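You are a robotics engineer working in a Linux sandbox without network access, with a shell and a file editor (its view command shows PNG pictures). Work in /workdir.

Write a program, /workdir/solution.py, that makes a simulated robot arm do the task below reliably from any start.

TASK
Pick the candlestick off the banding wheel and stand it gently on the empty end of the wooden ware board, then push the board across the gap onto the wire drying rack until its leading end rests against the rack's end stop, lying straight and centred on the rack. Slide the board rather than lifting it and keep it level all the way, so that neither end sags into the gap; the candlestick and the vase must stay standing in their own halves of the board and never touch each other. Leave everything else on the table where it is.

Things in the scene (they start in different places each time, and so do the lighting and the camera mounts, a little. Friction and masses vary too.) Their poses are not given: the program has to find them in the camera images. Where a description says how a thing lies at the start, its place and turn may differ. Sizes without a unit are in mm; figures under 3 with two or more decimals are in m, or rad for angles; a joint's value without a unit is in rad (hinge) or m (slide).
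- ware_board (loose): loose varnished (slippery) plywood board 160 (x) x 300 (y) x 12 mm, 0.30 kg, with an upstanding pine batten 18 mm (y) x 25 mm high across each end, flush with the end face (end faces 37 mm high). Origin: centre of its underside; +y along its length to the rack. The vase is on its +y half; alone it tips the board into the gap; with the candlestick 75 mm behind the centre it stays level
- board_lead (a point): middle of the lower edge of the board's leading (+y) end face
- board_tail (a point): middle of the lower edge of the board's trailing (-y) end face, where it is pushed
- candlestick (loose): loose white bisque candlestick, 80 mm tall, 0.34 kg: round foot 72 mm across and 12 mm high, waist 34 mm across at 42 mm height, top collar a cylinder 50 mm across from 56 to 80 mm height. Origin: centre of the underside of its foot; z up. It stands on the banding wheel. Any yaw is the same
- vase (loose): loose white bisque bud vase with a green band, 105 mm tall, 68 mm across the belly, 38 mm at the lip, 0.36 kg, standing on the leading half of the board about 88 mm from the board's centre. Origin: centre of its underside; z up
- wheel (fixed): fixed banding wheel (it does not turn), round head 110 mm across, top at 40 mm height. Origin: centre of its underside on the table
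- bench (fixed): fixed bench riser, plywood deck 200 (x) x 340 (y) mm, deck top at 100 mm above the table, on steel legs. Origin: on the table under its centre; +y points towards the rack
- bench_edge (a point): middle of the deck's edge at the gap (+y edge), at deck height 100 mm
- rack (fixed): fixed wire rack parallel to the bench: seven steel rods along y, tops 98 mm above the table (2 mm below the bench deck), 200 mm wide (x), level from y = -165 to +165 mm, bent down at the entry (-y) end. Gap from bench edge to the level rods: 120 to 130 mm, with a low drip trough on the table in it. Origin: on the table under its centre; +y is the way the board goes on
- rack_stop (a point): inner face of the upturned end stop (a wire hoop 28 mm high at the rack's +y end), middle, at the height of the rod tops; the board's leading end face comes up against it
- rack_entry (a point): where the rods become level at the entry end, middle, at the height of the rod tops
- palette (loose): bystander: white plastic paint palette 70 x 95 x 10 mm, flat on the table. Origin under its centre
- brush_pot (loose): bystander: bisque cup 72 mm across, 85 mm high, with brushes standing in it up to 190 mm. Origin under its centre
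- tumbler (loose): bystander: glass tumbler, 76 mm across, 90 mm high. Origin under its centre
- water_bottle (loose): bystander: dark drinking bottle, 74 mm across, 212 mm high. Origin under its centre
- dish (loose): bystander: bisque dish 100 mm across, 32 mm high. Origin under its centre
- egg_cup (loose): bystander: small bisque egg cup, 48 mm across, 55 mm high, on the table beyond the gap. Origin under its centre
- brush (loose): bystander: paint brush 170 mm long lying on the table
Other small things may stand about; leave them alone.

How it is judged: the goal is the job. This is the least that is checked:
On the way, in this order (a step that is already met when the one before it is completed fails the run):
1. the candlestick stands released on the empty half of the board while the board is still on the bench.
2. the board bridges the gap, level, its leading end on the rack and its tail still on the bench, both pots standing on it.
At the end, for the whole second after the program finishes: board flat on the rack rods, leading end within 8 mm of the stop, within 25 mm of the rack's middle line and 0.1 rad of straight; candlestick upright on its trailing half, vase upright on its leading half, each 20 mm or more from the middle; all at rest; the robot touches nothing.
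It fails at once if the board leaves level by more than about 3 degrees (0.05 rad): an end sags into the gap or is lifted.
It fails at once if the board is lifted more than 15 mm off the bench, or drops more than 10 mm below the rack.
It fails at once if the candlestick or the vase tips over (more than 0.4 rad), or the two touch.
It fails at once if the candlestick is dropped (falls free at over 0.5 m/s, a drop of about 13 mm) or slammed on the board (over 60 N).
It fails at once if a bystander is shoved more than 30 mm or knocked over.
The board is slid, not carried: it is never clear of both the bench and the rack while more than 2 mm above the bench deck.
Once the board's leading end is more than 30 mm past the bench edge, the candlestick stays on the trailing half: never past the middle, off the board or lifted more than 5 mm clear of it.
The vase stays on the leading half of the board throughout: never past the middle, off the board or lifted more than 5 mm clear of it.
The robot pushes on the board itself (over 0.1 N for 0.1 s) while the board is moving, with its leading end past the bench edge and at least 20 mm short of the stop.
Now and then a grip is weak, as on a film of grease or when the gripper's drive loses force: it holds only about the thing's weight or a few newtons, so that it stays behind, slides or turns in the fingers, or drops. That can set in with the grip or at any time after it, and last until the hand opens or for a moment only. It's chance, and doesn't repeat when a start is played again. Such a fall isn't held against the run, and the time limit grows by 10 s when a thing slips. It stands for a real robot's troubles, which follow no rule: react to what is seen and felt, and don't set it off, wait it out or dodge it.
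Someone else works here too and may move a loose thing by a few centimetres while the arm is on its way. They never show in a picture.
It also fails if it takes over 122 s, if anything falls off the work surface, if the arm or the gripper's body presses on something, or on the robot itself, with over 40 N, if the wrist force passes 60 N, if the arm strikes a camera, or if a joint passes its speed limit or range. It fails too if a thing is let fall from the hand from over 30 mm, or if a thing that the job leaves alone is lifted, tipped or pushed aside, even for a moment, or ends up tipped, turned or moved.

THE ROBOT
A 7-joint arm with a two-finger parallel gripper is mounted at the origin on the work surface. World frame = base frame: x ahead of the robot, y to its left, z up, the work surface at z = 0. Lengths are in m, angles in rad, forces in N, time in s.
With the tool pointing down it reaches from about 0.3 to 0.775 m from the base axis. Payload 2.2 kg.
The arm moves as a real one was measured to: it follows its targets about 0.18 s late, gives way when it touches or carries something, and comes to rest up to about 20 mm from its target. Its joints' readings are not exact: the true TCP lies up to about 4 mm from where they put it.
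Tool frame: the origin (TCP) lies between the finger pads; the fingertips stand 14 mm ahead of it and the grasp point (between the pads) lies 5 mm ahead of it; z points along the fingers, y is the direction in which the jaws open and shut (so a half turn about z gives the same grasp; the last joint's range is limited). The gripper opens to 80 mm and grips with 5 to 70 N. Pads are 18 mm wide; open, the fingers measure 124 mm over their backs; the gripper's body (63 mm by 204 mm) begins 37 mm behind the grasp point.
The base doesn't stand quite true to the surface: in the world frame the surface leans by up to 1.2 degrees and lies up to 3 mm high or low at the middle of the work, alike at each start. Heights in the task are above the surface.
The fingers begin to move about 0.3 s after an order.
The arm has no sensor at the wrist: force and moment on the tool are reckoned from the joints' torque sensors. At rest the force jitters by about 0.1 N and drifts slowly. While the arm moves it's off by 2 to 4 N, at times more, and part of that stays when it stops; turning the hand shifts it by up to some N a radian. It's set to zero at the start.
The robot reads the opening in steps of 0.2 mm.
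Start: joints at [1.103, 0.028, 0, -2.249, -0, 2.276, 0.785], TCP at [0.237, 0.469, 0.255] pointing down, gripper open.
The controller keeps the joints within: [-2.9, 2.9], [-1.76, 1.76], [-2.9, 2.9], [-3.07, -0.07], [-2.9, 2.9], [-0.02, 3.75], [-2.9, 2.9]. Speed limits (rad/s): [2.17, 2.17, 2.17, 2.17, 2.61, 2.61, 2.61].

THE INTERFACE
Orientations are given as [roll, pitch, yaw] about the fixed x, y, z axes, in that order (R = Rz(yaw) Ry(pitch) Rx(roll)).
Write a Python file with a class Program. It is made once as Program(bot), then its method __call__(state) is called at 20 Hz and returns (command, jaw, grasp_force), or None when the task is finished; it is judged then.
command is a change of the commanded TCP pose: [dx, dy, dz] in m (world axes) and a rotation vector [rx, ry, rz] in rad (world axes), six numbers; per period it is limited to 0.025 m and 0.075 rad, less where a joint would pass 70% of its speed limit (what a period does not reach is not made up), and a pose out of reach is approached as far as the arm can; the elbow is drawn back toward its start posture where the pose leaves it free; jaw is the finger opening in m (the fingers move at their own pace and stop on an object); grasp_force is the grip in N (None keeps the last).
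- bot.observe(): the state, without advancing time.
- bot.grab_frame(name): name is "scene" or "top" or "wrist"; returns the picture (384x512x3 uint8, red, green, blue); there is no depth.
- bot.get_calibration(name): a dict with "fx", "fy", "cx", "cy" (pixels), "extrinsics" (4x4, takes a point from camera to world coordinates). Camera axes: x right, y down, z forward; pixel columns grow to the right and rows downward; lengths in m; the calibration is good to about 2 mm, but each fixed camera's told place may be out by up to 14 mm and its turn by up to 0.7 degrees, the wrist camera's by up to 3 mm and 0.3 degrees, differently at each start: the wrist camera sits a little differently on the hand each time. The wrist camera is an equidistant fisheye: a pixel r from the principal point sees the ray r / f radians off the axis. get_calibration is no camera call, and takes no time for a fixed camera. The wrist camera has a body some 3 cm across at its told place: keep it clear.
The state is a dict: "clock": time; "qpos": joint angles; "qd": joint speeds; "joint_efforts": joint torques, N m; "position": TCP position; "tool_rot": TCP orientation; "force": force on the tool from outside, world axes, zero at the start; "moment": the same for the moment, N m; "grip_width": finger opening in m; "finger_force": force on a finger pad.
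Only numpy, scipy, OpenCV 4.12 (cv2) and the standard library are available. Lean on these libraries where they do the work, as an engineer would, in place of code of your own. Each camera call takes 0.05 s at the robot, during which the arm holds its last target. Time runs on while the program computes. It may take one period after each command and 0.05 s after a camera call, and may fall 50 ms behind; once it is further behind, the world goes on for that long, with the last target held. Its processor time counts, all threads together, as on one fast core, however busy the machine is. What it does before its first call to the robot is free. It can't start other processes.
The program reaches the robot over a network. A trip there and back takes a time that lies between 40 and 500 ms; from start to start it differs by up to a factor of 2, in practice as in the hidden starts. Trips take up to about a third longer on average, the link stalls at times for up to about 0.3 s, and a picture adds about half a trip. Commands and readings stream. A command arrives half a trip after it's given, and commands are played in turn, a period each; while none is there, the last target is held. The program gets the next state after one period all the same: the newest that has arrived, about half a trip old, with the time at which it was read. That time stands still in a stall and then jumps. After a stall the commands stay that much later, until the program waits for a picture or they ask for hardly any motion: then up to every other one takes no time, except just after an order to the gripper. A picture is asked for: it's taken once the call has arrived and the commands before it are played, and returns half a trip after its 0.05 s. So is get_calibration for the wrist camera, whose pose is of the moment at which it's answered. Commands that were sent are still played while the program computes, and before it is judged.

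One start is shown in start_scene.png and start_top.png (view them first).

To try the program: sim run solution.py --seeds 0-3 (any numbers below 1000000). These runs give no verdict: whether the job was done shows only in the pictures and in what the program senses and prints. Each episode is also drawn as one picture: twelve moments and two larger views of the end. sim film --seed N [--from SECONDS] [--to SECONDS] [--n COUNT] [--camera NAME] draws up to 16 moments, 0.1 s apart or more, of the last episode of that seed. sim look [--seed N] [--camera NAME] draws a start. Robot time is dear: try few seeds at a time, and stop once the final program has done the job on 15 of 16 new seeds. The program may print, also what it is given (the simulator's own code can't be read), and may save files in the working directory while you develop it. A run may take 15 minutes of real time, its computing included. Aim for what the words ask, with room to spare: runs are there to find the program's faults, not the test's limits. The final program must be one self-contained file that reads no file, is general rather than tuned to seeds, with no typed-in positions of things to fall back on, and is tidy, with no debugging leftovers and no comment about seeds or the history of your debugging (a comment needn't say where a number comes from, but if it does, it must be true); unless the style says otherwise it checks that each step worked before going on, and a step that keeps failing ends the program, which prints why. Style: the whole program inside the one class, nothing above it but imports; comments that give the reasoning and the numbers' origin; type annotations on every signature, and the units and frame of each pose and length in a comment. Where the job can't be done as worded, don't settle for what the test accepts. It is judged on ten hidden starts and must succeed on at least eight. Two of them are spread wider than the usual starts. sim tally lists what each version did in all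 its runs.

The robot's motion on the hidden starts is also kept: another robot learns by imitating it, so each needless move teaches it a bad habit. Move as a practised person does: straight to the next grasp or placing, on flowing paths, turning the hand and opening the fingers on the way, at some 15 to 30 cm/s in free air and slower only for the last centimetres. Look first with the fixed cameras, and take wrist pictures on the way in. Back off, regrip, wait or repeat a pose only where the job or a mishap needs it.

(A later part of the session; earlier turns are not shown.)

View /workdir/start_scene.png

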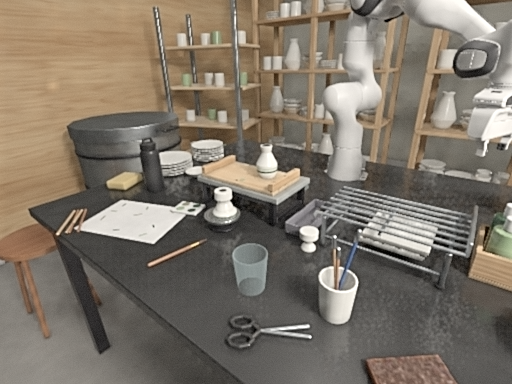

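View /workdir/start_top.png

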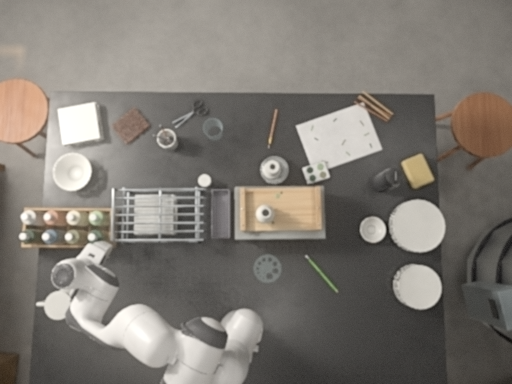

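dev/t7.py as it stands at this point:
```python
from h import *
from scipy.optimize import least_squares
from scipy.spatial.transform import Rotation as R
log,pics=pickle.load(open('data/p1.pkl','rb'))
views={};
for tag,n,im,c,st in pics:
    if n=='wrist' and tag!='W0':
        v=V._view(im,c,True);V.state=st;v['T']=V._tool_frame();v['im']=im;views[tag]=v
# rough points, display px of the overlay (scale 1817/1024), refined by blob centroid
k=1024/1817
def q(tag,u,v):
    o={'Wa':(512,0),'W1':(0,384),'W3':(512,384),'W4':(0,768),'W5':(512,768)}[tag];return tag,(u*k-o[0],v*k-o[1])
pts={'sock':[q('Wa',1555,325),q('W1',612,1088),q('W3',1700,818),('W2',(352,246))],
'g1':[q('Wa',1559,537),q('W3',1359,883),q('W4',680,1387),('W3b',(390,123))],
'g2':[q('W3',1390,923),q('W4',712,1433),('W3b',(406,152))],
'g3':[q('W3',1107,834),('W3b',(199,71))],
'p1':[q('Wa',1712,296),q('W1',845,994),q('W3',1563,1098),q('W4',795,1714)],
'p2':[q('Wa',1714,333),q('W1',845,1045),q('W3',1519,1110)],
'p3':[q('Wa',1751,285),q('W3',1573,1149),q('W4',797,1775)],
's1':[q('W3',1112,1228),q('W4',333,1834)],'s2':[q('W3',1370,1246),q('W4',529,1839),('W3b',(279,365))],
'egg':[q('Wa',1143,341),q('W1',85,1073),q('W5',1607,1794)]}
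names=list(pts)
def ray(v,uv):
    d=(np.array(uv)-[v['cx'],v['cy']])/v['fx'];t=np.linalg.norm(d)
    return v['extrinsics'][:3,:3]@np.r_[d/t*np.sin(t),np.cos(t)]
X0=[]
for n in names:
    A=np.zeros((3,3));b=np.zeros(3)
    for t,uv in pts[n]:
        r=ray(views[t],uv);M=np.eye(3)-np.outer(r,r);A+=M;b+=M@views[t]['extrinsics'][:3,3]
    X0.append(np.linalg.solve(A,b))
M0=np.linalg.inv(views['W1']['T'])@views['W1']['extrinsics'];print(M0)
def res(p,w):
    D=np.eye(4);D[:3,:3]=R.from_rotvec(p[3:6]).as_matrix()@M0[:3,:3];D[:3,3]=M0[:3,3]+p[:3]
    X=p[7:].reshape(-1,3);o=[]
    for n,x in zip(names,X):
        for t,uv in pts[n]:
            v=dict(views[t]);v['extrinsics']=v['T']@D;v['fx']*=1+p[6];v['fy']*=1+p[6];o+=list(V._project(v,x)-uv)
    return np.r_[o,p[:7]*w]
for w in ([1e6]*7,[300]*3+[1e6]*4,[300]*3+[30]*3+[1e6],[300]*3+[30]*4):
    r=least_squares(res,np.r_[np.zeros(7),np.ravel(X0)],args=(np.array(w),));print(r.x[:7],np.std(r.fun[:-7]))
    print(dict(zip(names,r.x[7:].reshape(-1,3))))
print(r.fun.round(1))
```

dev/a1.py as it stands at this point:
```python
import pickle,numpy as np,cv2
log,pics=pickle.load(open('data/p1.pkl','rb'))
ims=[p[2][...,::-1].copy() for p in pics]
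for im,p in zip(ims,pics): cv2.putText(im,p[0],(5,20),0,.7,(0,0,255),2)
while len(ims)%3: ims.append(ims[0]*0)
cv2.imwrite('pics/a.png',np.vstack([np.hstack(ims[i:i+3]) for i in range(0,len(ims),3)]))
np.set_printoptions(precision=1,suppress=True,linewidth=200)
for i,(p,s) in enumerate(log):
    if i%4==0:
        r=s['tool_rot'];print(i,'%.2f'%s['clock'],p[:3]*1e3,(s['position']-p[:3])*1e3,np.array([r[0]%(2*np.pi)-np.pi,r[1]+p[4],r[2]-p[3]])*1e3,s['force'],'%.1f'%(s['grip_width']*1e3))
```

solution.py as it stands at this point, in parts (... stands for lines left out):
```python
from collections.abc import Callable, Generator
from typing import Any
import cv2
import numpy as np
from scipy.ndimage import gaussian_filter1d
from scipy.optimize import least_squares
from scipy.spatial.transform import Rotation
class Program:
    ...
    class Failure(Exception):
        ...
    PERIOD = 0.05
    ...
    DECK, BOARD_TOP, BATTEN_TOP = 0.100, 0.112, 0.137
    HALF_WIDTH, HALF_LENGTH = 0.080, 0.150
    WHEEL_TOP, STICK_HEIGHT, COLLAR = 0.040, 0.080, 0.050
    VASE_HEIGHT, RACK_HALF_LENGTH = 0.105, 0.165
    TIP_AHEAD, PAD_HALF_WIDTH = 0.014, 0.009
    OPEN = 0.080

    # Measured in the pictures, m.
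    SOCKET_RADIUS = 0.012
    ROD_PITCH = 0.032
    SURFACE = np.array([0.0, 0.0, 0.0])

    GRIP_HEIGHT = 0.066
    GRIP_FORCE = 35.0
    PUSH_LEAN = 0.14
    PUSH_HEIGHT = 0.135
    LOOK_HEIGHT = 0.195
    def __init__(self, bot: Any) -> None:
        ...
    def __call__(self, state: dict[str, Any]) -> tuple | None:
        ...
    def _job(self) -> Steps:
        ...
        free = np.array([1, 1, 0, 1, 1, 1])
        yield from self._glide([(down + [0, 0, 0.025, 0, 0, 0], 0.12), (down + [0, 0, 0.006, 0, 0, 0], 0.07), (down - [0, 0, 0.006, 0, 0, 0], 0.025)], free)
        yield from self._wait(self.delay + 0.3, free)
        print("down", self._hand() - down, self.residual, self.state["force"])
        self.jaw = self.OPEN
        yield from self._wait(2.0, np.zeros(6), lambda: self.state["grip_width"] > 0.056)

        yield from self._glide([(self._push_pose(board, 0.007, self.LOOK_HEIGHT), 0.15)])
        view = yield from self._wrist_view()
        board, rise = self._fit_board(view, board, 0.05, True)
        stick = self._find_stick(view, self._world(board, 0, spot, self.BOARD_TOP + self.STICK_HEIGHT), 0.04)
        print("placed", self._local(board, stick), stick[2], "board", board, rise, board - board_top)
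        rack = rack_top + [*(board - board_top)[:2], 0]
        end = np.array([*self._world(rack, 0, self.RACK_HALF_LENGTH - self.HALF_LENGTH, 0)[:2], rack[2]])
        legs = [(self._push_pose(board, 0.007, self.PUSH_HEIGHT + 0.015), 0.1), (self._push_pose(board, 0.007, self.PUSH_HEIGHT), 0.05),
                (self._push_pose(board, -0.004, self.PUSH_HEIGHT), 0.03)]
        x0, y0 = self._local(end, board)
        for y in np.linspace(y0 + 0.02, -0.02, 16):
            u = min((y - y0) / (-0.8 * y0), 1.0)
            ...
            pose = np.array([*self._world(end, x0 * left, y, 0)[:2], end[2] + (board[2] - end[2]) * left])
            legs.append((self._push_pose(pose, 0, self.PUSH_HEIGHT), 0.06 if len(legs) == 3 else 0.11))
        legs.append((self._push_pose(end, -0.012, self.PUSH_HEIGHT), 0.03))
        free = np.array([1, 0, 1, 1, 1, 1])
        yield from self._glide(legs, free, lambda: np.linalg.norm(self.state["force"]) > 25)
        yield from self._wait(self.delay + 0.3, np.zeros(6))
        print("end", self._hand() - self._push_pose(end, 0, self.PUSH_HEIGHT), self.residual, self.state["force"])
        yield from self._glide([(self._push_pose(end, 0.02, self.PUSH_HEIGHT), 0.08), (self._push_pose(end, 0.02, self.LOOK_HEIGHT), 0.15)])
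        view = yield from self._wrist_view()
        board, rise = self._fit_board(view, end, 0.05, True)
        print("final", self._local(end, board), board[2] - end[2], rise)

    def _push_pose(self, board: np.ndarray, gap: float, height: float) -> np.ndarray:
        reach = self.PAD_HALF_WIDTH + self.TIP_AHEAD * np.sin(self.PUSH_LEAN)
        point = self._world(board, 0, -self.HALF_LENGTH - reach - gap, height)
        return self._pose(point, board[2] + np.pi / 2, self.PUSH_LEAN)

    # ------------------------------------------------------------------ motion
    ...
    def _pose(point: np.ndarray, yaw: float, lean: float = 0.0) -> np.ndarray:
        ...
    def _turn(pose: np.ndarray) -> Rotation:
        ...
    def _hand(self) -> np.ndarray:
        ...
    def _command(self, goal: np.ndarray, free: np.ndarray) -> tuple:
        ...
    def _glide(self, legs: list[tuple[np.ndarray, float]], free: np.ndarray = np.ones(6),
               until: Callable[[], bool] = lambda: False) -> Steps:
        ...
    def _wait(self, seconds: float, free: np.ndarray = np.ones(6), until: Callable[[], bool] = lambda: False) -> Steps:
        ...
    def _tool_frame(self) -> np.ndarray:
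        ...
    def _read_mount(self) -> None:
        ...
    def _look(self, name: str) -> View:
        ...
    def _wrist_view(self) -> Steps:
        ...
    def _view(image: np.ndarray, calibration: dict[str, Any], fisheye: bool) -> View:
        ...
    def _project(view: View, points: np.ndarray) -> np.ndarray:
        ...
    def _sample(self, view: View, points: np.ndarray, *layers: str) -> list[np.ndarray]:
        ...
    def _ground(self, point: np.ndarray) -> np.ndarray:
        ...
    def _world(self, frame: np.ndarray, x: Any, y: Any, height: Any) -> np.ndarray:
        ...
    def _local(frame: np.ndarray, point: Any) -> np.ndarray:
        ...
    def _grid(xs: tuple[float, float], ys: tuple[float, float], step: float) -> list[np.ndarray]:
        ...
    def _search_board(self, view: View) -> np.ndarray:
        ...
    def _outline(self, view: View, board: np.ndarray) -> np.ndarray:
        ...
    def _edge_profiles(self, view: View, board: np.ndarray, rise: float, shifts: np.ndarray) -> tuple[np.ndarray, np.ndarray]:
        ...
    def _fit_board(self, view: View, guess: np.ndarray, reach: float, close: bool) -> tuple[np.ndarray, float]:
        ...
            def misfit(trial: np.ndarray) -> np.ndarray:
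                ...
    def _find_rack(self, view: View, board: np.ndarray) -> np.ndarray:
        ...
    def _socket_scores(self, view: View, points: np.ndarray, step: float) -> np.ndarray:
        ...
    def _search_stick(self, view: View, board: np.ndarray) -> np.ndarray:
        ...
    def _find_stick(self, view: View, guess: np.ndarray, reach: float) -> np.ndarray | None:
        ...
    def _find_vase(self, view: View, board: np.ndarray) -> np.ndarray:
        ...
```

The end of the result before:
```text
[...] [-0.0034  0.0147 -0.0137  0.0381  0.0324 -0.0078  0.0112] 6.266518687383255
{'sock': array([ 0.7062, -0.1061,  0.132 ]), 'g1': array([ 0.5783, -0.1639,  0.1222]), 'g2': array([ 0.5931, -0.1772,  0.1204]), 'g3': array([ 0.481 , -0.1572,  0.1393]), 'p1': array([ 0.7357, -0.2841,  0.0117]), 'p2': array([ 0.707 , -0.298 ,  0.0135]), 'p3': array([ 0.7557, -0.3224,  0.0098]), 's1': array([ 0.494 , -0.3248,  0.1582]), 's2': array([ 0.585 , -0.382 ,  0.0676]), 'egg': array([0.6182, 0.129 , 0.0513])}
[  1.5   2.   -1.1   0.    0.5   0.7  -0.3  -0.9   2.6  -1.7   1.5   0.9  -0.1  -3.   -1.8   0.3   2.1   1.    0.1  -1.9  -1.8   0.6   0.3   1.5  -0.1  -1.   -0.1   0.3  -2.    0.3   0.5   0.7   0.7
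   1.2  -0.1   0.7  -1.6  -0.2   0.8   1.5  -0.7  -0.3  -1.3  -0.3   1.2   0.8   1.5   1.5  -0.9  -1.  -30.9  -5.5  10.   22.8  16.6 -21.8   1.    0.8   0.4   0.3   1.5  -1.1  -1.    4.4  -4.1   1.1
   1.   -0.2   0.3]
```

```bash
cd /workdir; sed -i "s/'s2':\[q('W3',1370,1246),/'s3':[q('W3',1370,1246),q('W4',700,1834)],'s2':[/" dev/t7.py; python3 dev/t7.py
```

```text
[[-0.0001 -0.9345 -0.356   0.0768]
 [ 1.     -0.     -0.0001 -0.0188]
 [ 0.0001 -0.356   0.9345 -0.0786]
 [ 0.      0.      0.      1.    ]]
[ 0.  0.  0. -0.  0. -0. -0.] 2.2392289007543433
{'sock': array([ 0.7006, -0.1017,  0.1166]), 'g1': array([ 0.5698, -0.1667,  0.114 ]), 'g2': array([ 0.5856, -0.1802,  0.1112]), 'g3': array([ 0.4697, -0.1591,  0.1167]), 'p1': array([ 0.7303, -0.2889,  0.0106]), 'p2': array([ 0.7002, -0.3011,  0.0137]), 'p3': array([ 0.7488, -0.3272,  0.0152]), 's1': array([ 0.4838, -0.325 ,  0.1488]), 's3': array([ 0.5993, -0.3131,  0.1418]), 's2': array([ 0.541 , -0.3197,  0.1439]), 'egg': array([0.6204, 0.1256, 0.0485])}
[ 0.0045  0.0036  0.0074  0.      0.     -0.      0.    ] 1.2563159177539314
{'sock': array([ 0.706 , -0.1023,  0.111 ]), 'g1': array([ 0.5726, -0.162 ,  0.1076]), 'g2': array([ 0.588 , -0.1749,  0.1046]), 'g3': array([ 0.4724, -0.1541,  0.109 ]), 'p1': array([ 0.7342, -0.2849,  0.0057]), 'p2': array([ 0.705 , -0.2986,  0.0083]), 'p3': array([ 0.752 , -0.3225,  0.0093]), 's1': array([ 0.4865, -0.3195,  0.1416]), 's3': array([ 0.6019, -0.3073,  0.1349]), 's2': array([ 0.5436, -0.314 ,  0.137 ]), 'egg': array([0.6236, 0.1269, 0.0368])}
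[-0.0013  0.0082  0.0027  0.0227  0.015  -0.014   0.    ] 0.8530946454419791
{'sock': array([ 0.7046, -0.104 ,  0.1157]), 'g1': array([ 0.574 , -0.1642,  0.1099]), 'g2': array([ 0.5889, -0.1771,  0.1082]), 'g3': array([ 0.4757, -0.158 ,  0.1208]), 'p1': array([ 0.7355, -0.2844,  0.0029]), 'p2': array([ 0.7067, -0.2996,  0.0044]), 'p3': array([ 0.7551, -0.3224,  0.0036]), 's1': array([ 0.4906, -0.3228,  0.1471]), 's3': array([ 0.6052, -0.3096,  0.1367]), 's2': array([ 0.5479, -0.318 ,  0.138 ]), 'egg': array([0.6182, 0.1281, 0.0415])}
[ 0.0027  0.0058  0.0021  0.0077  0.0172 -0.0105  0.0431] 0.6717177847509069
{'sock': array([ 0.7051, -0.1039,  0.1082]), 'g1': array([ 0.5746, -0.1625,  0.1018]), 'g2': array([ 0.5889, -0.1757,  0.1017]), 'g3': array([ 0.4732, -0.156 ,  0.1058]), 'p1': array([ 0.7342, -0.2837, -0.0062]), 'p2': array([ 0.7055, -0.2972, -0.0038]), 'p3': array([ 0.753 , -0.3215, -0.0059]), 's1': array([ 0.4877, -0.3261,  0.1307]), 's3': array([ 0.6048, -0.3084,  0.1288]), 's2': array([ 0.5469, -0.3169,  0.1301]), 'egg': array([0.6196, 0.1268, 0.0267])}
[-0.9  1.4 -0.2  0.4  0.2 -0.5  1.  -1.   1.  -0.4  0.6 -0.2  0.6 -0.9 -1.2  0.3  0.6  0.1  0.8 -0.6 -1.2  0.3 -0.  -0.2  0.   0.2 -0.2 -0.8 -1.1  0.8 -0.  -0.2  0.7  1.3 -0.3 -0.2 -0.8  0.2  0.4
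  0.9 -0.2 -0.6 -1.9 -0.7  1.6  0.8  0.   0.1 -0.  -0.  -0.  -0.   0.   0.  -0.5 -0.1  0.6  0.1  0.1 -0.7  0.2  0.7  0.3 -0.3  0.8  1.7  0.6  0.2  0.5 -0.3  1.3]
```

```bash
cd /workdir; cat > dev/probe2.py <<'E'
exec(open('/workdir/solution.py').read().replace('class Program','class Base'))
np.set_printoptions(precision=4,suppress=True,linewidth=200)
class Program(Base):
    def touch(s,p,h,yaw,name):
        a=s._pose(np.array([p[0],p[1],h+.014]),yaw)
        up=s.goal.copy();up[2]=.25;b=a.copy();b[2]=.25
        yield from s._glide([(up,.25),(b,.28),(a+[0,0,.03,0,0,0],.2),(a+[0,0,.016,0,0,0],.05)])
        zs=[];f0=s.state['force'][2]
        def u():
            zs.append((s._hand()[2],s.state['force'][2]));return s.residual[2]>.007
        yield from s._glide([(a-[0,0,.025,0,0,0],.018)],np.array([1,1,0,1,1,1]),u)
        yield from s._wait(.5,np.zeros(6),lambda:u() and False)
        print(name,s._hand(),'surface',s._hand()[2]-.014-h);print((np.array(zs)[-36::3]-[h+.014,0]).T*[[1000],[1]])
    def _job(s):
        s._read_mount();top=s._look('top');b=s._search_board(top);r=s._find_rack(top,b);k=s._search_stick(top,b)
        sh=np.array([.010,-.029,0]);b=b+sh;r=r+sh
        s.jaw=.052
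        yield from s.touch(s._world(r,0,.05,0),.098,r[2]+np.pi/2,'rack')
        yield from s.touch(s._world(r,0,-.12,0),.098,r[2]+np.pi/2,'rack')
        s.jaw=0.
        yield from s.touch(k+sh,.12,b[2],'stick')
        yield from s.touch(s._world(b,0,-.09,0),.112,b[2]+np.pi/2,'board')
        yield from s.touch([.3,.05],0,b[2]+np.pi/2,'table')
E
sim run dev/probe2.py --seeds 1
```

```text
seed 1: ran (28.16 s, 0.12 s of it while the program computed)
  peaks (forces smoothed over 0.04 s; joint_speed as a share of its limit): {'wrist_N': 27.69, 'joint_speed': 0.69}
  printed:
    rack [ 0.4465  0.3151  0.1121  0.0037 -0.011   1.7162] surface 0.00012878776280238202
    [[15.4728 13.2978 10.2414  7.1897  4.5849  2.3947  0.3519  0.3147  0.2903  0.2697  0.2459  0.1527]
     [ 0.3194  1.1122  0.2822  0.3741  0.0166 -0.1747  5.0734  6.3169  6.9826  7.6753  8.6617 11.0761]]
    rack [ 0.4689  0.1452  0.1125  0.0005 -0.0042  1.7204] surface 0.0005355781504912532
    [[10.6009  8.7586  5.9733  3.0092  0.7412  0.8213  0.789   0.754   0.6871  0.6514  0.5922  0.5365]
     [ 2.5973  2.2905  2.9105  2.8925 13.7537 10.5686 11.5657 12.0827 13.6043 14.6288 16.1325 18.1081]]
    stick [ 0.7078 -0.1017  0.133  -0.003  -0.0107  0.1605] surface -0.0009730267884408977
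    [[ 9.1931  6.6821  3.9499  0.7631 -0.467  -0.5309 -0.5668 -0.6172 -0.7472 -0.8059 -0.8906 -0.965 ]
     [-0.3076  0.2346  0.3785  0.1929  3.3702  3.9071  4.2707  4.8737  6.98    8.2559 10.0575 11.3277]]
    board [ 0.537  -0.2687  0.128  -0.0042  0.0045  1.7312] surface 0.0019921049299664872
    [[16.0215 14.6154 12.2416  8.644   6.3396  3.1244  2.3491  2.1852  2.1445  2.0834  2.0329  2.0054]
     [-0.1739  0.8878  1.0677  0.9015  0.9704  0.8041  1.2159  4.8031  5.7403  7.2706  8.2838  9.0586]]
    table [ 0.2994  0.0489  0.0447  0.0103 -0.0084  1.721 ] surface 0.030657683567445485
    [[48.9601 41.9512 33.6393 30.5845 30.6577]
     [ 0.9688  0.035  -0.0959 -0.2388 -0.7655]]
seed 1 drawn, picture: /workdir/pics/film_4_1.png
1 run
```

```bash
cd /workdir; python3 - <<'E'
s=open('solution.py').read()
s=s.replace("SURFACE = np.array([0.0, 0.0, 0.0])","SURFACE = np.array([0.0014, -0.012, -0.004])")
a=s.index('        rack = rack_top + ');b=s.index('    def _push_pose')
s=s[:a]+'''        shift = self._push_pose(board, 0, 0) - self._push_pose(board_top, 0, 0)
        end = np.array([*self._world(rack_top, 0, self.RACK_HALF_LENGTH - self.HALF_LENGTH, 0)[:2], rack_top[2]])
        legs = [(self._push_pose(board, 0.007, self.PUSH_HEIGHT + 0.015), 0.1), (self._push_pose(board, 0.007, self.PUSH_HEIGHT), 0.05),
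                (self._push_pose(board, -0.004, self.PUSH_HEIGHT), 0.03)]
        x0, y0 = self._local(end, board_top)
        for y in np.linspace(y0 + 0.02, -0.02, 16):
            u = min((y - y0) / (-0.8 * y0), 1.0)
            left = 1 - u * u * (3 - 2 * u)
            pose = np.array([*self._world(end, x0 * left, y, 0)[:2], end[2] + (board_top[2] - end[2]) * left])
            legs.append((self._push_pose(pose, 0, self.PUSH_HEIGHT) + shift, 0.06 if len(legs) == 3 else 0.11))
        legs.append((self._push_pose(end, -0.018, self.PUSH_HEIGHT) + shift, 0.03))
        free = np.array([1, 0, 1, 1, 1, 1])
        yield from self._glide(legs, free, lambda: np.linalg.norm(self.state["force"]) > 25)
        yield from self._wait(self.delay + 0.3, np.zeros(6))
        print("end", self._hand() - self._push_pose(end, 0, self.PUSH_HEIGHT) - shift, self.residual, self.state["force"])
        yield from self._glide([(self._push_pose(end, 0.02, self.PUSH_HEIGHT) + shift, 0.08), (self._push_pose(end, 0.02, self.LOOK_HEIGHT) + shift, 0.15)], np.zeros(6))
        view = yield from self._wrist_view()
        board, rise = self._fit_board(view, end + [*shift[:2], 0], 0.05, True)
        print("final", self._push_pose(board, 0, 0) - self._push_pose(end, 0, 0) - shift, rise)

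'''+s[b:]
s=s.replace("self.LOOK_HEIGHT), 0.15)])","self.LOOK_HEIGHT), 0.15)], free)")
open('solution.py','w').write(s)
E
cat > dev/wrap.py <<'E'
# development wrapper: runs solution.py unchanged and records what it saw
import pickle,time,sys
exec(open('/workdir/solution.py').read().replace('class Program','class Base'))
np.set_printoptions(precision=4,suppress=True,linewidth=200)
class Program(Base):
    def __init__(s,bot):
        s.log=[];s.pics=[];super().__init__(bot)
    def _view(s,im,c,f):
        s.pics.append((im,c,f,s.state,len(s.log)));return Base._view(im,c,f)
    def __call__(s,st):
        try: r=super().__call__(st)
        except Exception:
            s.dump();raise
        s.log.append((st,s.goal.copy(),s.sent.copy(),s.offset.copy(),s.residual.copy(),s.delay,s.jaw))
        if r is None or len(s.log)%100==0: s.dump()
        return r
    def dump(s):
        key=int(abs(s.pics[0][1]['extrinsics'][:3,3].sum())*1e6)%1000000
        pickle.dump((s.log,s.pics),open(f'/workdir/data/r_{key}.pkl','wb'))
        if not hasattr(s,'said'): s.said=print('log',key)
E
cat > dev/show.py <<'E'
import pickle,numpy as np,cv2,sys
log,pics=pickle.load(open(f'data/r_{sys.argv[1]}.pkl','rb'))
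ims=[p[0][...,::-1].copy() for p in pics]
for im,p in zip(ims,pics): cv2.putText(im,'%.1f'%p[3]['clock'],(5,20),0,.7,(0,0,255),2)
while len(ims)%3: ims.append(ims[0]*0)
cv2.imwrite('pics/a.png',np.vstack([np.hstack(ims[i:i+3]) for i in range(0,len(ims),3)]))
np.set_printoptions(precision=1,suppress=True,linewidth=220)
n=int(sys.argv[2]) if len(sys.argv)>2 else 0
t0,t1=(float(sys.argv[3]),float(sys.argv[4])) if len(sys.argv)>3 else (0,999)
f=lambda a:' '.join('%6.1f'%x for x in a)
for i,(s,g,c,o,r,d,j) in enumerate(log):
    if n and i%n==0 and t0<=s['clock']<=t1:
        print('%5.2f'%s['clock'],'g',f(g[:3]*1e3),'| p',f(s['position']*1e3),'| off',f(o[:3]*1e3),'| res',f(r[:3]*1e3),'| F',f(s['force']),'| d %.2f w %.1f ff %.0f qd %.2f'%(d,s['grip_width']*1e3,s['finger_force'],np.max(abs(s['qd'])/[2.17,2.17,2.17,2.17,2.61,2.61,2.61])))
E
sim run dev/wrap.py --seeds 1
```

```text
seed 1: stopped at 15.74 s: the program stopped with an error, or used up its computing time (15.74 s, 0.12 s of it while the program computed)
  peaks (forces smoothed over 0.04 s; joint_speed as a share of its limit): {'wrist_N': 4.74, 'joint_speed': 0.48}
  printed:
    Traceback (most recent call last):
      File "/workdir/dev/wrap.py", line 11, in __call__
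        try: r=super().__call__(st)
               ~~~~~~~~~~~~~~~~^^^^
      File "<string>", line 66, in __call__
      File "<string>", line 126, in _job
      File "<string>", line 273, in _local
    TypeError: 'NoneType' object is not subscriptable
    top [ 0.5123 -0.1518  0.1603] [0.4445 0.2931 0.1603] [ 0.6925 -0.0725  0.1194] [0.02  0.052] -0.06976470588235294
    stick [ 0.7016 -0.0981  0.118 ] [ 0.0091 -0.0256 -0.0014]
    log 37352
    grip [-0.0004 -0.0004  0.0036  0.003   0.003   0.0179] 0.049259 35.037495049581366
    held [-0.0032  0.0007  0.0105] 0.069618405593626 board [ 0.5225 -0.1851  0.1157] -0.0009362538018505692 [ 0.0101 -0.0333 -0.0446]
    down [-0.0047  0.0018  0.0014 -0.0001  0.0078  0.0026] [-0.0022  0.0008  0.0074  0.      0.0036  0.0012] [ 2.6697  2.8472 -0.4489]
seed 1 drawn, picture: /workdir/pics/film_5_1.png
1 run
```

```bash
cd /workdir; python3 dev/show.py 37352 3
```

View /workdir/pics/a.png

```text
 0.00 g  236.6  468.0  252.1 | p  236.5  468.1  252.1 | off    0.0    0.0    0.0 | res    0.0    0.0    0.0 | F    0.0    0.0    0.0 | d 0.50 w 80.6 ff 0 qd 0.00
 0.74 g  240.7  463.2  252.1 | p  236.5  468.1  252.1 | off   -0.0    0.0    0.0 | res   -0.0    0.0    0.0 | F   -0.1    0.0    0.1 | d 0.50 w 80.6 ff 0 qd 0.00
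 0.91 g  256.3  444.6  252.1 | p  236.5  468.1  252.1 | off   -0.0    0.0    0.0 | res   -0.1    0.1    0.0 | F   -0.1    0.1    0.0 | d 0.50 w 80.6 ff 0 qd 0.00
 1.10 g  281.6  414.6  252.1 | p  236.5  468.1  252.1 | off   -0.1    0.1    0.0 | res   -0.5    0.6    0.0 | F   -0.2    0.1    0.0 | d 0.50 w 80.6 ff 0 qd 0.00
 1.18 g  308.7  382.5  252.1 | p  237.1  467.7  252.0 | off   -0.3    0.4   -0.0 | res   -0.9    1.4   -0.1 | F   -0.5    0.9    0.4 | d 0.50 w 80.6 ff 0 qd 0.02
 1.38 g  335.8  350.4  252.1 | p  250.6  456.4  248.5 | off   -0.3    0.5   -0.7 | res    1.0    3.8   -3.3 | F   -1.3    1.9    2.2 | d 0.51 w 79.9 ff 0 qd 0.07
 1.52 g  362.9  318.3  252.1 | p  270.4  438.1  245.9 | off   -0.3    0.5   -2.0 | res    4.2    5.0   -4.7 | F   -1.2    1.6    1.1 | d 0.51 w 79.9 ff 0 qd 0.11
 1.70 g  389.9  286.2  252.1 | p  305.0  400.7  245.7 | off   -0.2    0.5   -3.3 | res    8.0    4.1   -3.6 | F   -0.5    1.4   -0.2 | d 0.51 w 79.9 ff 0 qd 0.15
 1.82 g  417.0  254.1  252.1 | p  329.1  371.9  247.0 | off   -0.1    0.6   -3.9 | res    8.7    3.0   -1.7 | F   -3.0    1.2   -0.3 | d 0.51 w 79.9 ff 0 qd 0.16
 2.00 g  444.1  222.0  252.1 | p  360.6  332.5  249.3 | off   -0.1    0.6   -4.1 | res    7.5    2.3   -0.3 | F   -1.1    1.6    2.0 | d 0.50 w 79.9 ff 0 qd 0.16
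 2.15 g  471.2  189.9  252.1 | p  386.5  299.6  250.9 | off   -0.0    0.6   -4.1 | res    5.6    2.5    0.2 | F   -2.8    1.1   -1.2 | d 0.50 w 79.9 ff 0 qd 0.16
 2.27 g  498.2  157.8  252.1 | p  407.4  271.9  251.4 | off    0.0    0.6   -4.1 | res    3.6    2.0   -0.1 | F   -1.8    1.8   -0.1 | d 0.50 w 79.9 ff 0 qd 0.17
 2.43 g  525.3  125.7  252.1 | p  431.1  235.4  251.9 | off    0.0    0.6   -4.2 | res   -1.4   -0.5   -0.1 | F   -3.0    2.6   -0.5 | d 0.50 w 79.9 ff 0 qd 0.17
 2.60 g  552.4   93.5  252.1 | p  455.8  197.4  255.0 | off   -0.0    0.6   -3.8 | res   -6.5   -3.0    2.9 | F   -3.5    1.9   -1.4 | d 0.50 w 79.9 ff 0 qd 0.17
 2.74 g  579.5   61.4  252.1 | p  479.6  166.2  257.2 | off   -0.1    0.6   -2.7 | res   -7.7   -4.5    4.0 | F   -4.3    1.4   -1.4 | d 0.50 w 79.9 ff 0 qd 0.17
 2.87 g  606.5   29.4  252.0 | p  501.8  139.3  257.5 | off   -0.1    0.5   -1.6 | res   -7.6   -5.0    3.1 | F   -4.1    1.1    0.3 | d 0.50 w 79.9 ff 0 qd 0.17
 3.05 g  631.5   -0.2  248.7 | p  534.9  101.1  256.3 | off   -0.2    0.5   -1.0 | res   -7.2   -4.4    1.5 | F   -3.4    1.4    0.8 | d 0.51 w 79.9 ff 0 qd 0.22
 3.20 g  651.4  -23.8  237.5 | p  560.7   70.2  255.0 | off   -0.3    0.5   -0.8 | res   -8.0   -3.7    0.6 | F   -4.2    1.0    0.5 | d 0.51 w 79.9 ff 0 qd 0.25
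 3.30 g  667.3  -42.6  220.0 | p  577.7   50.0  254.4 | off   -0.3    0.5   -0.6 | res   -8.3   -3.4    0.6 | F   -5.3    0.6    0.1 | d 0.51 w 79.9 ff 0 qd 0.28
 3.42 g  681.4  -59.4  202.8 | p  599.1   24.4  253.5 | off   -0.4    0.4   -0.4 | res   -8.0   -4.0    1.2 | F   -5.6    2.6    0.4 | d 0.52 w 79.9 ff 0 qd 0.31
 3.64 g  690.2  -69.8  192.2 | p  632.4  -17.2  245.4 | off   -0.5    0.4   -0.2 | res   -7.7   -6.4    2.4 | F   -3.6    0.8   -0.4 | d 0.52 w 79.9 ff 0 qd 0.26
 3.78 g  692.4  -72.5  189.4 | p  649.6  -36.7  231.1 | off   -0.6    0.3   -0.2 | res   -7.5   -5.6    0.8 | F   -5.1    2.9   -1.2 | d 0.52 w 79.9 ff 0 qd 0.24
 3.95 g  692.5  -72.5  189.4 | p  666.4  -54.7  209.3 | off   -0.7    0.3   -0.2 | res   -7.4   -3.8   -2.7 | F   -4.7    1.8    1.4 | d 0.52 w 79.9 ff 0 qd 0.22
 4.10 g  692.5  -72.5  189.4 | p  678.4  -67.5  192.6 | off   -0.7    0.3   -0.2 | res   -6.4   -3.6   -5.9 | F   -5.0    2.2   -1.4 | d 0.52 w 79.9 ff 0 qd 0.15
 4.71 g  690.7  -69.9  185.1 | p  690.7  -69.7  185.3 | off   -2.5    3.2   -4.2 | res    0.0   -0.0   -0.0 | F   -6.4   -0.5   -2.0 | d 0.52 w 79.9 ff 0 qd 0.01
 4.87 g  692.1  -73.5  182.0 | p  690.6  -69.8  185.2 | off   -2.5    3.1   -4.3 | res    0.0   -0.2   -0.1 | F   -6.3   -0.3   -1.6 | d 0.52 w 79.9 ff 0 qd 0.00
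 5.00 g  695.7  -82.8  173.6 | p  690.7  -69.7  185.2 | off   -2.5    3.1   -4.3 | res    0.0    0.0   -0.1 | F   -6.4   -0.5   -1.6 | d 0.52 w 79.9 ff 0 qd 0.00
 5.17 g  699.6  -92.9  161.8 | p  690.7  -69.4  184.8 | off   -2.5    3.2   -4.4 | res    0.0    0.4   -0.2 | F   -6.1    0.2   -0.8 | d 0.52 w 79.9 ff 0 qd 0.04
 5.29 g  701.4  -97.5  148.0 | p  690.5  -71.3  184.1 | off   -2.6    3.2   -4.4 | res   -0.6   -0.4    0.0 | F   -5.7    1.5   -0.3 | d 0.52 w 79.9 ff 0 qd 0.05
 5.45 g  701.6  -98.1  133.5 | p  691.2  -78.9  179.7 | off   -2.9    3.0   -4.4 | res   -1.5   -3.1   -0.1 | F   -5.8    1.0    1.6 | d 0.52 w 79.9 ff 0 qd 0.08
 5.62 g  701.6  -98.1  121.0 | p  692.8  -90.7  168.1 | off   -3.4    2.7   -4.4 | res   -3.3   -4.6   -1.4 | F   -6.2    0.8    1.4 | d 0.51 w 79.9 ff 0 qd 0.10
 5.75 g  701.6  -98.1  112.2 | p  694.3  -97.1  155.4 | off   -4.2    2.4   -4.5 | res   -4.1   -3.1   -2.2 | F   -5.2   -0.1    2.2 | d 0.50 w 79.9 ff 0 qd 0.09
 5.91 g  701.6  -98.1  107.1 | p  695.8  -98.3  139.9 | off   -5.2    2.2   -4.6 | res   -3.3   -0.0   -2.1 | F   -5.5    0.3    1.6 | d 0.49 w 79.9 ff 0 qd 0.07
 6.04 g  701.6  -98.1  105.5 | p  696.7  -96.9  128.4 | off   -6.0    2.6   -4.6 | res   -2.2    1.6   -0.9 | F   -5.7   -0.1    1.6 | d 0.48 w 79.9 ff 0 qd 0.06
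 6.20 g  701.6  -98.1  105.4 | p  697.6  -96.0  118.5 | off   -6.5    3.1   -4.6 | res   -1.4    1.8    0.8 | F   -6.7    0.6    1.1 | d 0.48 w 79.9 ff 0 qd 0.04
 6.34 g  701.6  -98.1  105.4 | p  698.4  -95.9  112.3 | off   -6.8    3.5   -4.5 | res   -1.0    1.2    1.4 | F   -7.2    0.9    0.8 | d 0.48 w 79.9 ff 0 qd 0.03
 6.50 g  701.6  -98.1  105.4 | p  699.4  -96.3  109.0 | off   -7.0    3.7   -4.2 | res   -0.7    0.5    1.8 | F   -6.5    0.8    0.9 | d 0.48 w 79.9 ff 0 qd 0.02
 6.67 g  701.6  -98.1  105.4 | p  700.3  -97.0  108.7 | off   -7.0    3.7   -4.2 | res   -0.6    0.2    2.9 | F   -6.3    1.5    1.0 | d 0.48 w 79.9 ff 0 qd 0.02
 6.80 g  701.6  -98.1  105.4 | p  700.8  -97.7  109.1 | off   -7.0    3.7   -4.2 | res   -0.4    0.0    3.5 | F   -6.1    1.5    0.5 | d 0.48 w 79.9 ff 0 qd 0.02
 6.96 g  701.6  -98.1  105.4 | p  701.1  -98.1  109.2 | off   -7.0    3.7   -4.2 | res   -0.4   -0.1    3.7 | F   -5.8    2.0    0.5 | d 0.48 w 67.6 ff 0 qd 0.02
 7.08 g  701.6  -98.1  105.4 | p  701.1  -98.2  109.0 | off   -7.0    3.7   -4.2 | res   -0.5   -0.1    3.6 | F   -5.7    1.7    0.5 | d 0.48 w 56.1 ff 0 qd 0.02
 7.25 g  701.6  -98.1  107.4 | p  701.2  -98.5  109.0 | off   -7.1    3.6   -3.3 | res   -0.3   -0.3    2.9 | F   -6.6    1.7    1.2 | d 0.48 w 49.3 ff 35 qd 0.01
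 7.40 g  701.6  -98.1  120.0 | p  701.3  -98.5  109.0 | off   -7.2    3.5   -2.5 | res   -0.2   -0.3    2.1 | F   -6.6    1.6    1.4 | d 0.48 w 49.3 ff 35 qd 0.01
 7.56 g  701.6  -98.1  145.5 | p  701.3  -98.6  109.0 | off   -7.2    3.4   -2.0 | res   -0.1   -0.2    1.6 | F   -6.9    1.6    1.6 | d 0.48 w 49.3 ff 35 qd 0.01
 7.69 g  701.6  -98.2  175.3 | p  701.4  -98.6  109.0 | off   -7.2    3.4   -1.8 | res   -0.0   -0.2    0.4 | F   -6.8    1.7    1.0 | d 0.48 w 49.3 ff 35 qd 0.01
 7.86 g  700.3 -100.9  201.0 | p  701.8  -98.6  109.3 | off   -7.2    3.3   -2.0 | res    0.2   -0.3   -6.8 | F   -6.4    1.3   -3.3 | d 0.49 w 49.3 ff 35 qd 0.01
 8.01 g  695.5 -111.3  214.3 | p  705.2  -98.9  115.8 | off   -6.5    3.2   -2.2 | res    3.3   -0.5  -11.9 | F   -4.4   -0.1   -5.1 | d 0.53 w 49.3 ff 35 qd 0.04
 8.14 g  687.7 -128.1  217.5 | p  708.2  -99.0  135.0 | off   -5.1    3.0   -2.3 | res    5.0   -0.5   -8.1 | F   -3.6    1.2   -4.1 | d 0.56 w 49.3 ff 35 qd 0.12
 8.29 g  679.4 -146.0  218.8 | p  709.6  -99.4  167.4 | off   -3.6    2.9   -2.3 | res    5.0   -0.4   -0.5 | F   -4.9   -0.4   -3.0 | d 0.57 w 49.3 ff 35 qd 0.15
 8.43 g  671.0 -164.0  220.0 | p  708.1 -102.2  193.4 | off   -2.5    2.8   -2.3 | res    3.5   -0.7    2.6 | F   -5.2    1.0   -4.1 | d 0.56 w 49.3 ff 35 qd 0.14
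 8.62 g  662.2 -181.6  221.3 | p  703.4 -117.9  210.6 | off   -2.0    2.7   -2.3 | res    4.5   -4.5   -1.0 | F   -3.9    2.6   -2.9 | d 0.56 w 49.3 ff 35 qd 0.40
 8.73 g  649.7 -196.9  222.2 | p  697.5 -134.0  210.3 | off   -1.7    2.5   -3.1 | res    5.1   -8.0   -5.8 | F   -2.1    1.4   -3.4 | d 0.55 w 49.3 ff 35 qd 0.46
 8.90 g  632.4 -208.9  222.6 | p  686.0 -157.5  207.3 | off   -1.5    2.3   -5.1 | res    4.8  -10.5   -9.5 | F   -2.4    0.7   -2.6 | d 0.53 w 49.3 ff 35 qd 0.47
 9.07 g  613.1 -219.5  222.9 | p  675.1 -177.7  208.1 | off   -1.2    2.2   -7.5 | res    5.5   -8.6   -7.8 | F    0.7    0.7   -4.1 | d 0.51 w 49.3 ff 35 qd 0.47
 9.19 g  594.4 -229.6  223.2 | p  666.4 -191.1  210.0 | off   -0.9    2.0   -9.1 | res    6.2   -6.7   -5.3 | F    1.3    0.8   -2.2 | d 0.51 w 49.3 ff 35 qd 0.47
 9.37 g  581.5 -236.6  223.4 | p  650.3 -207.3  212.7 | off   -0.7    1.8  -10.2 | res    6.5   -6.1   -3.6 | F    1.6    2.0   -3.5 | d 0.51 w 49.3 ff 35 qd 0.47
 9.47 g  577.3 -238.9  223.4 | p  638.3 -215.9  214.6 | off   -0.6    1.6  -10.9 | res    6.1   -6.4   -2.6 | F    3.2    1.3   -4.3 | d 0.51 w 49.3 ff 35 qd 0.48
 9.64 g  577.0 -239.1  223.4 | p  617.2 -227.7  217.9 | off   -0.6    1.4  -11.2 | res    5.1   -6.6   -1.4 | F    3.0    2.9   -2.9 | d 0.52 w 49.3 ff 35 qd 0.47
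 9.79 g  577.0 -239.1  223.4 | p  598.5 -236.9  220.5 | off   -0.6    1.4  -11.2 | res    3.7   -6.7   -0.6 | F    0.8    2.7   -2.9 | d 0.52 w 49.3 ff 35 qd 0.35
 9.96 g  579.7 -239.5  222.4 | p  584.6 -242.2  222.4 | off    2.2    1.0  -12.2 | res    0.0   -0.0    0.0 | F    1.2    2.1   -4.9 | d 0.52 w 49.3 ff 35 qd 0.14
10.57 g  577.3 -240.3  221.6 | p  579.8 -239.5  222.4 | off    2.2    1.0  -12.2 | res    0.0   -0.0   -0.0 | F    3.1    1.9   -3.6 | d 0.52 w 49.3 ff 35 qd 0.00
10.72 g  567.7 -243.5  218.8 | p  579.8 -239.5  222.4 | off    2.2    1.0  -12.2 | res    0.0   -0.0   -0.0 | F    3.2    1.9   -3.7 | d 0.52 w 49.3 ff 35 qd 0.00
10.90 g  552.7 -248.7  214.2 | p  579.8 -239.5  222.3 | off    2.2    1.0  -12.2 | res    0.1    0.0   -0.0 | F    3.3    1.9   -3.5 | d 0.52 w 49.3 ff 35 qd 0.00
11.05 g  539.9 -253.0  208.0 | p  579.2 -239.3  221.7 | off    2.3    1.1  -12.2 | res    0.6    0.5   -0.3 | F    4.0    2.5   -3.3 | d 0.52 w 49.3 ff 35 qd 0.03
11.20 g  534.4 -254.9  199.6 | p  574.3 -241.1  219.2 | off    2.4    1.2  -12.2 | res    0.5    0.3   -1.4 | F    4.1    2.9   -2.9 | d 0.52 w 49.3 ff 35 qd 0.10
11.34 g  533.7 -255.1  191.3 | p  563.4 -245.7  214.9 | off    2.4    1.1  -12.2 | res   -0.5   -1.0   -2.6 | F    4.0    3.4   -3.1 | d 0.52 w 49.3 ff 35 qd 0.15
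11.49 g  533.7 -255.1  185.9 | p  549.2 -251.1  209.5 | off    2.4    0.9  -12.2 | res   -1.5   -1.7   -3.1 | F    4.6    2.2   -2.9 | d 0.52 w 49.3 ff 35 qd 0.14
11.65 g  533.7 -255.1  182.0 | p  538.5 -254.2  203.2 | off    2.3    0.7  -12.2 | res   -1.2   -0.7   -2.3 | F    3.8    2.4   -2.9 | d 0.52 w 49.3 ff 35 qd 0.09
11.79 g  533.7 -255.1  179.1 | p  533.9 -253.8  196.4 | off    2.1    0.9  -12.2 | res   -0.9    1.3   -1.6 | F    2.9    2.4   -3.8 | d 0.52 w 49.3 ff 35 qd 0.06
11.88 g  533.7 -255.1  177.8 | p  532.2 -252.9  193.4 | off    1.7    1.5  -12.2 | res   -1.3    1.9   -0.4 | F    3.1    1.5   -3.8 | d 0.52 w 49.3 ff 35 qd 0.04
12.08 g  533.7 -255.1  177.7 | p  530.0 -251.7  189.1 | off    1.1    2.1  -12.2 | res   -2.8    2.4    3.5 | F    3.4    1.1   -2.9 | d 0.52 w 49.3 ff 35 qd 0.02
12.25 g  533.7 -255.1  177.7 | p  529.3 -251.6  186.6 | off    0.3    2.7  -12.2 | res   -2.7    1.7    5.2 | F    3.2    1.7   -2.7 | d 0.52 w 49.3 ff 35 qd 0.01
12.38 g  533.7 -255.1  177.7 | p  529.3 -252.2  185.0 | off   -0.5    3.1  -12.2 | res   -2.2    1.0    5.7 | F    2.1    2.1    0.9 | d 0.52 w 49.3 ff 35 qd 0.00
12.54 g  533.7 -255.1  177.7 | p  529.3 -252.5  185.0 | off   -1.1    3.3  -12.2 | res   -2.0    0.9    7.1 | F    2.5    2.4   -0.1 | d 0.52 w 49.3 ff 35 qd 0.00
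12.68 g  533.7 -255.1  177.7 | p  529.3 -252.8  185.1 | off   -1.6    3.6  -12.2 | res   -2.1    1.0    7.4 | F    2.6    2.7   -0.2 | d 0.52 w 49.3 ff 35 qd 0.00
12.79 g  533.7 -255.1  177.7 | p  529.2 -253.1  185.1 | off   -2.3    3.9  -12.2 | res   -2.1    0.8    7.4 | F    2.4    2.7   -0.4 | d 0.52 w 49.3 ff 35 qd 0.00
12.96 g  533.7 -255.1  177.7 | p  529.0 -253.5  185.1 | off   -2.5    4.0  -12.2 | res   -2.7    0.7    7.4 | F    2.7    2.9   -0.4 | d 0.52 w 49.3 ff 35 qd 0.00
13.10 g  533.7 -255.1  177.7 | p  528.9 -253.7  185.1 | off   -2.5    4.0  -12.2 | res   -3.4    0.8    7.4 | F    2.8    2.8   -0.3 | d 0.52 w 49.3 ff 35 qd 0.00
13.24 g  533.7 -255.1  177.7 | p  528.8 -253.7  185.1 | off   -2.5    4.0  -12.2 | res   -4.0    1.0    7.4 | F    2.6    2.8   -0.1 | d 0.52 w 49.3 ff 35 qd 0.00
13.45 g  533.7 -255.1  177.7 | p  528.8 -253.8  185.0 | off   -2.5    4.0  -12.2 | res   -4.7    1.2    7.4 | F    2.7    2.8    0.1 | d 0.52 w 49.3 ff 35 qd 0.00
13.59 g  533.7 -255.1  177.7 | p  529.0 -253.9  185.2 | off   -2.5    4.0  -12.2 | res   -4.7    1.2    7.5 | F    2.6    2.3    1.0 | d 0.52 w 52.0 ff 0 qd 0.01
13.72 g  533.9 -256.6  178.0 | p  529.9 -254.8  186.3 | off   -3.6    4.1  -12.2 | res   -3.1    0.2    8.7 | F    1.9    3.1    0.2 | d 0.52 w 64.2 ff 0 qd 0.01
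13.88 g  534.6 -265.8  179.8 | p  530.2 -255.4  186.8 | off   -4.3    4.0  -12.2 | res   -2.0   -0.4    9.2 | F    2.2    3.3   -0.3 | d 0.52 w 77.9 ff 0 qd 0.00
14.03 g  536.2 -284.5  183.6 | p  530.2 -255.4  186.8 | off   -4.8    3.9  -12.2 | res   -1.5   -0.3    9.2 | F    2.0    3.4   -0.5 | d 0.52 w 79.9 ff 0 qd 0.00
14.18 g  538.0 -306.4  188.1 | p  530.6 -255.5  187.3 | off   -5.1    4.0  -12.2 | res   -1.1    0.3    9.5 | F    2.2    3.5   -0.6 | d 0.52 w 79.9 ff 0 qd 0.02
14.32 g  539.8 -328.0  192.4 | p  531.8 -257.9  189.0 | off   -5.3    4.1  -12.2 | res   -0.5    0.9   10.6 | F    1.2    4.3   -0.8 | d 0.52 w 79.9 ff 0 qd 0.05
14.50 g  541.2 -344.6  195.8 | p  533.8 -270.5  193.2 | off   -5.4    4.1  -12.2 | res   -0.4    1.5   12.1 | F    0.9    5.5   -1.4 | d 0.52 w 79.9 ff 0 qd 0.15
14.62 g  541.8 -351.3  197.2 | p  534.4 -286.1  197.0 | off   -5.6    4.1  -12.2 | res   -1.2   -0.1   13.1 | F    2.3    5.9   -1.2 | d 0.52 w 79.9 ff 0 qd 0.21
14.80 g  541.9 -351.9  197.3 | p  535.1 -315.1  202.9 | off   -6.2    4.1  -12.2 | res   -2.6   -3.3   13.8 | F    2.5    4.3   -0.1 | d 0.52 w 79.9 ff 0 qd 0.24
14.95 g  541.9 -351.9  197.3 | p  536.5 -335.8  206.4 | off   -6.2    4.1  -12.2 | res   -2.8   -4.5   13.3 | F    1.1    5.0    0.1 | d 0.52 w 79.9 ff 0 qd 0.22
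15.08 g  541.9 -351.9  197.3 | p  538.5 -348.0  207.5 | off   -6.2    4.1  -12.2 | res   -2.0   -4.3   11.9 | F    1.7    2.7   -0.4 | d 0.52 w 79.9 ff 0 qd 0.14
```

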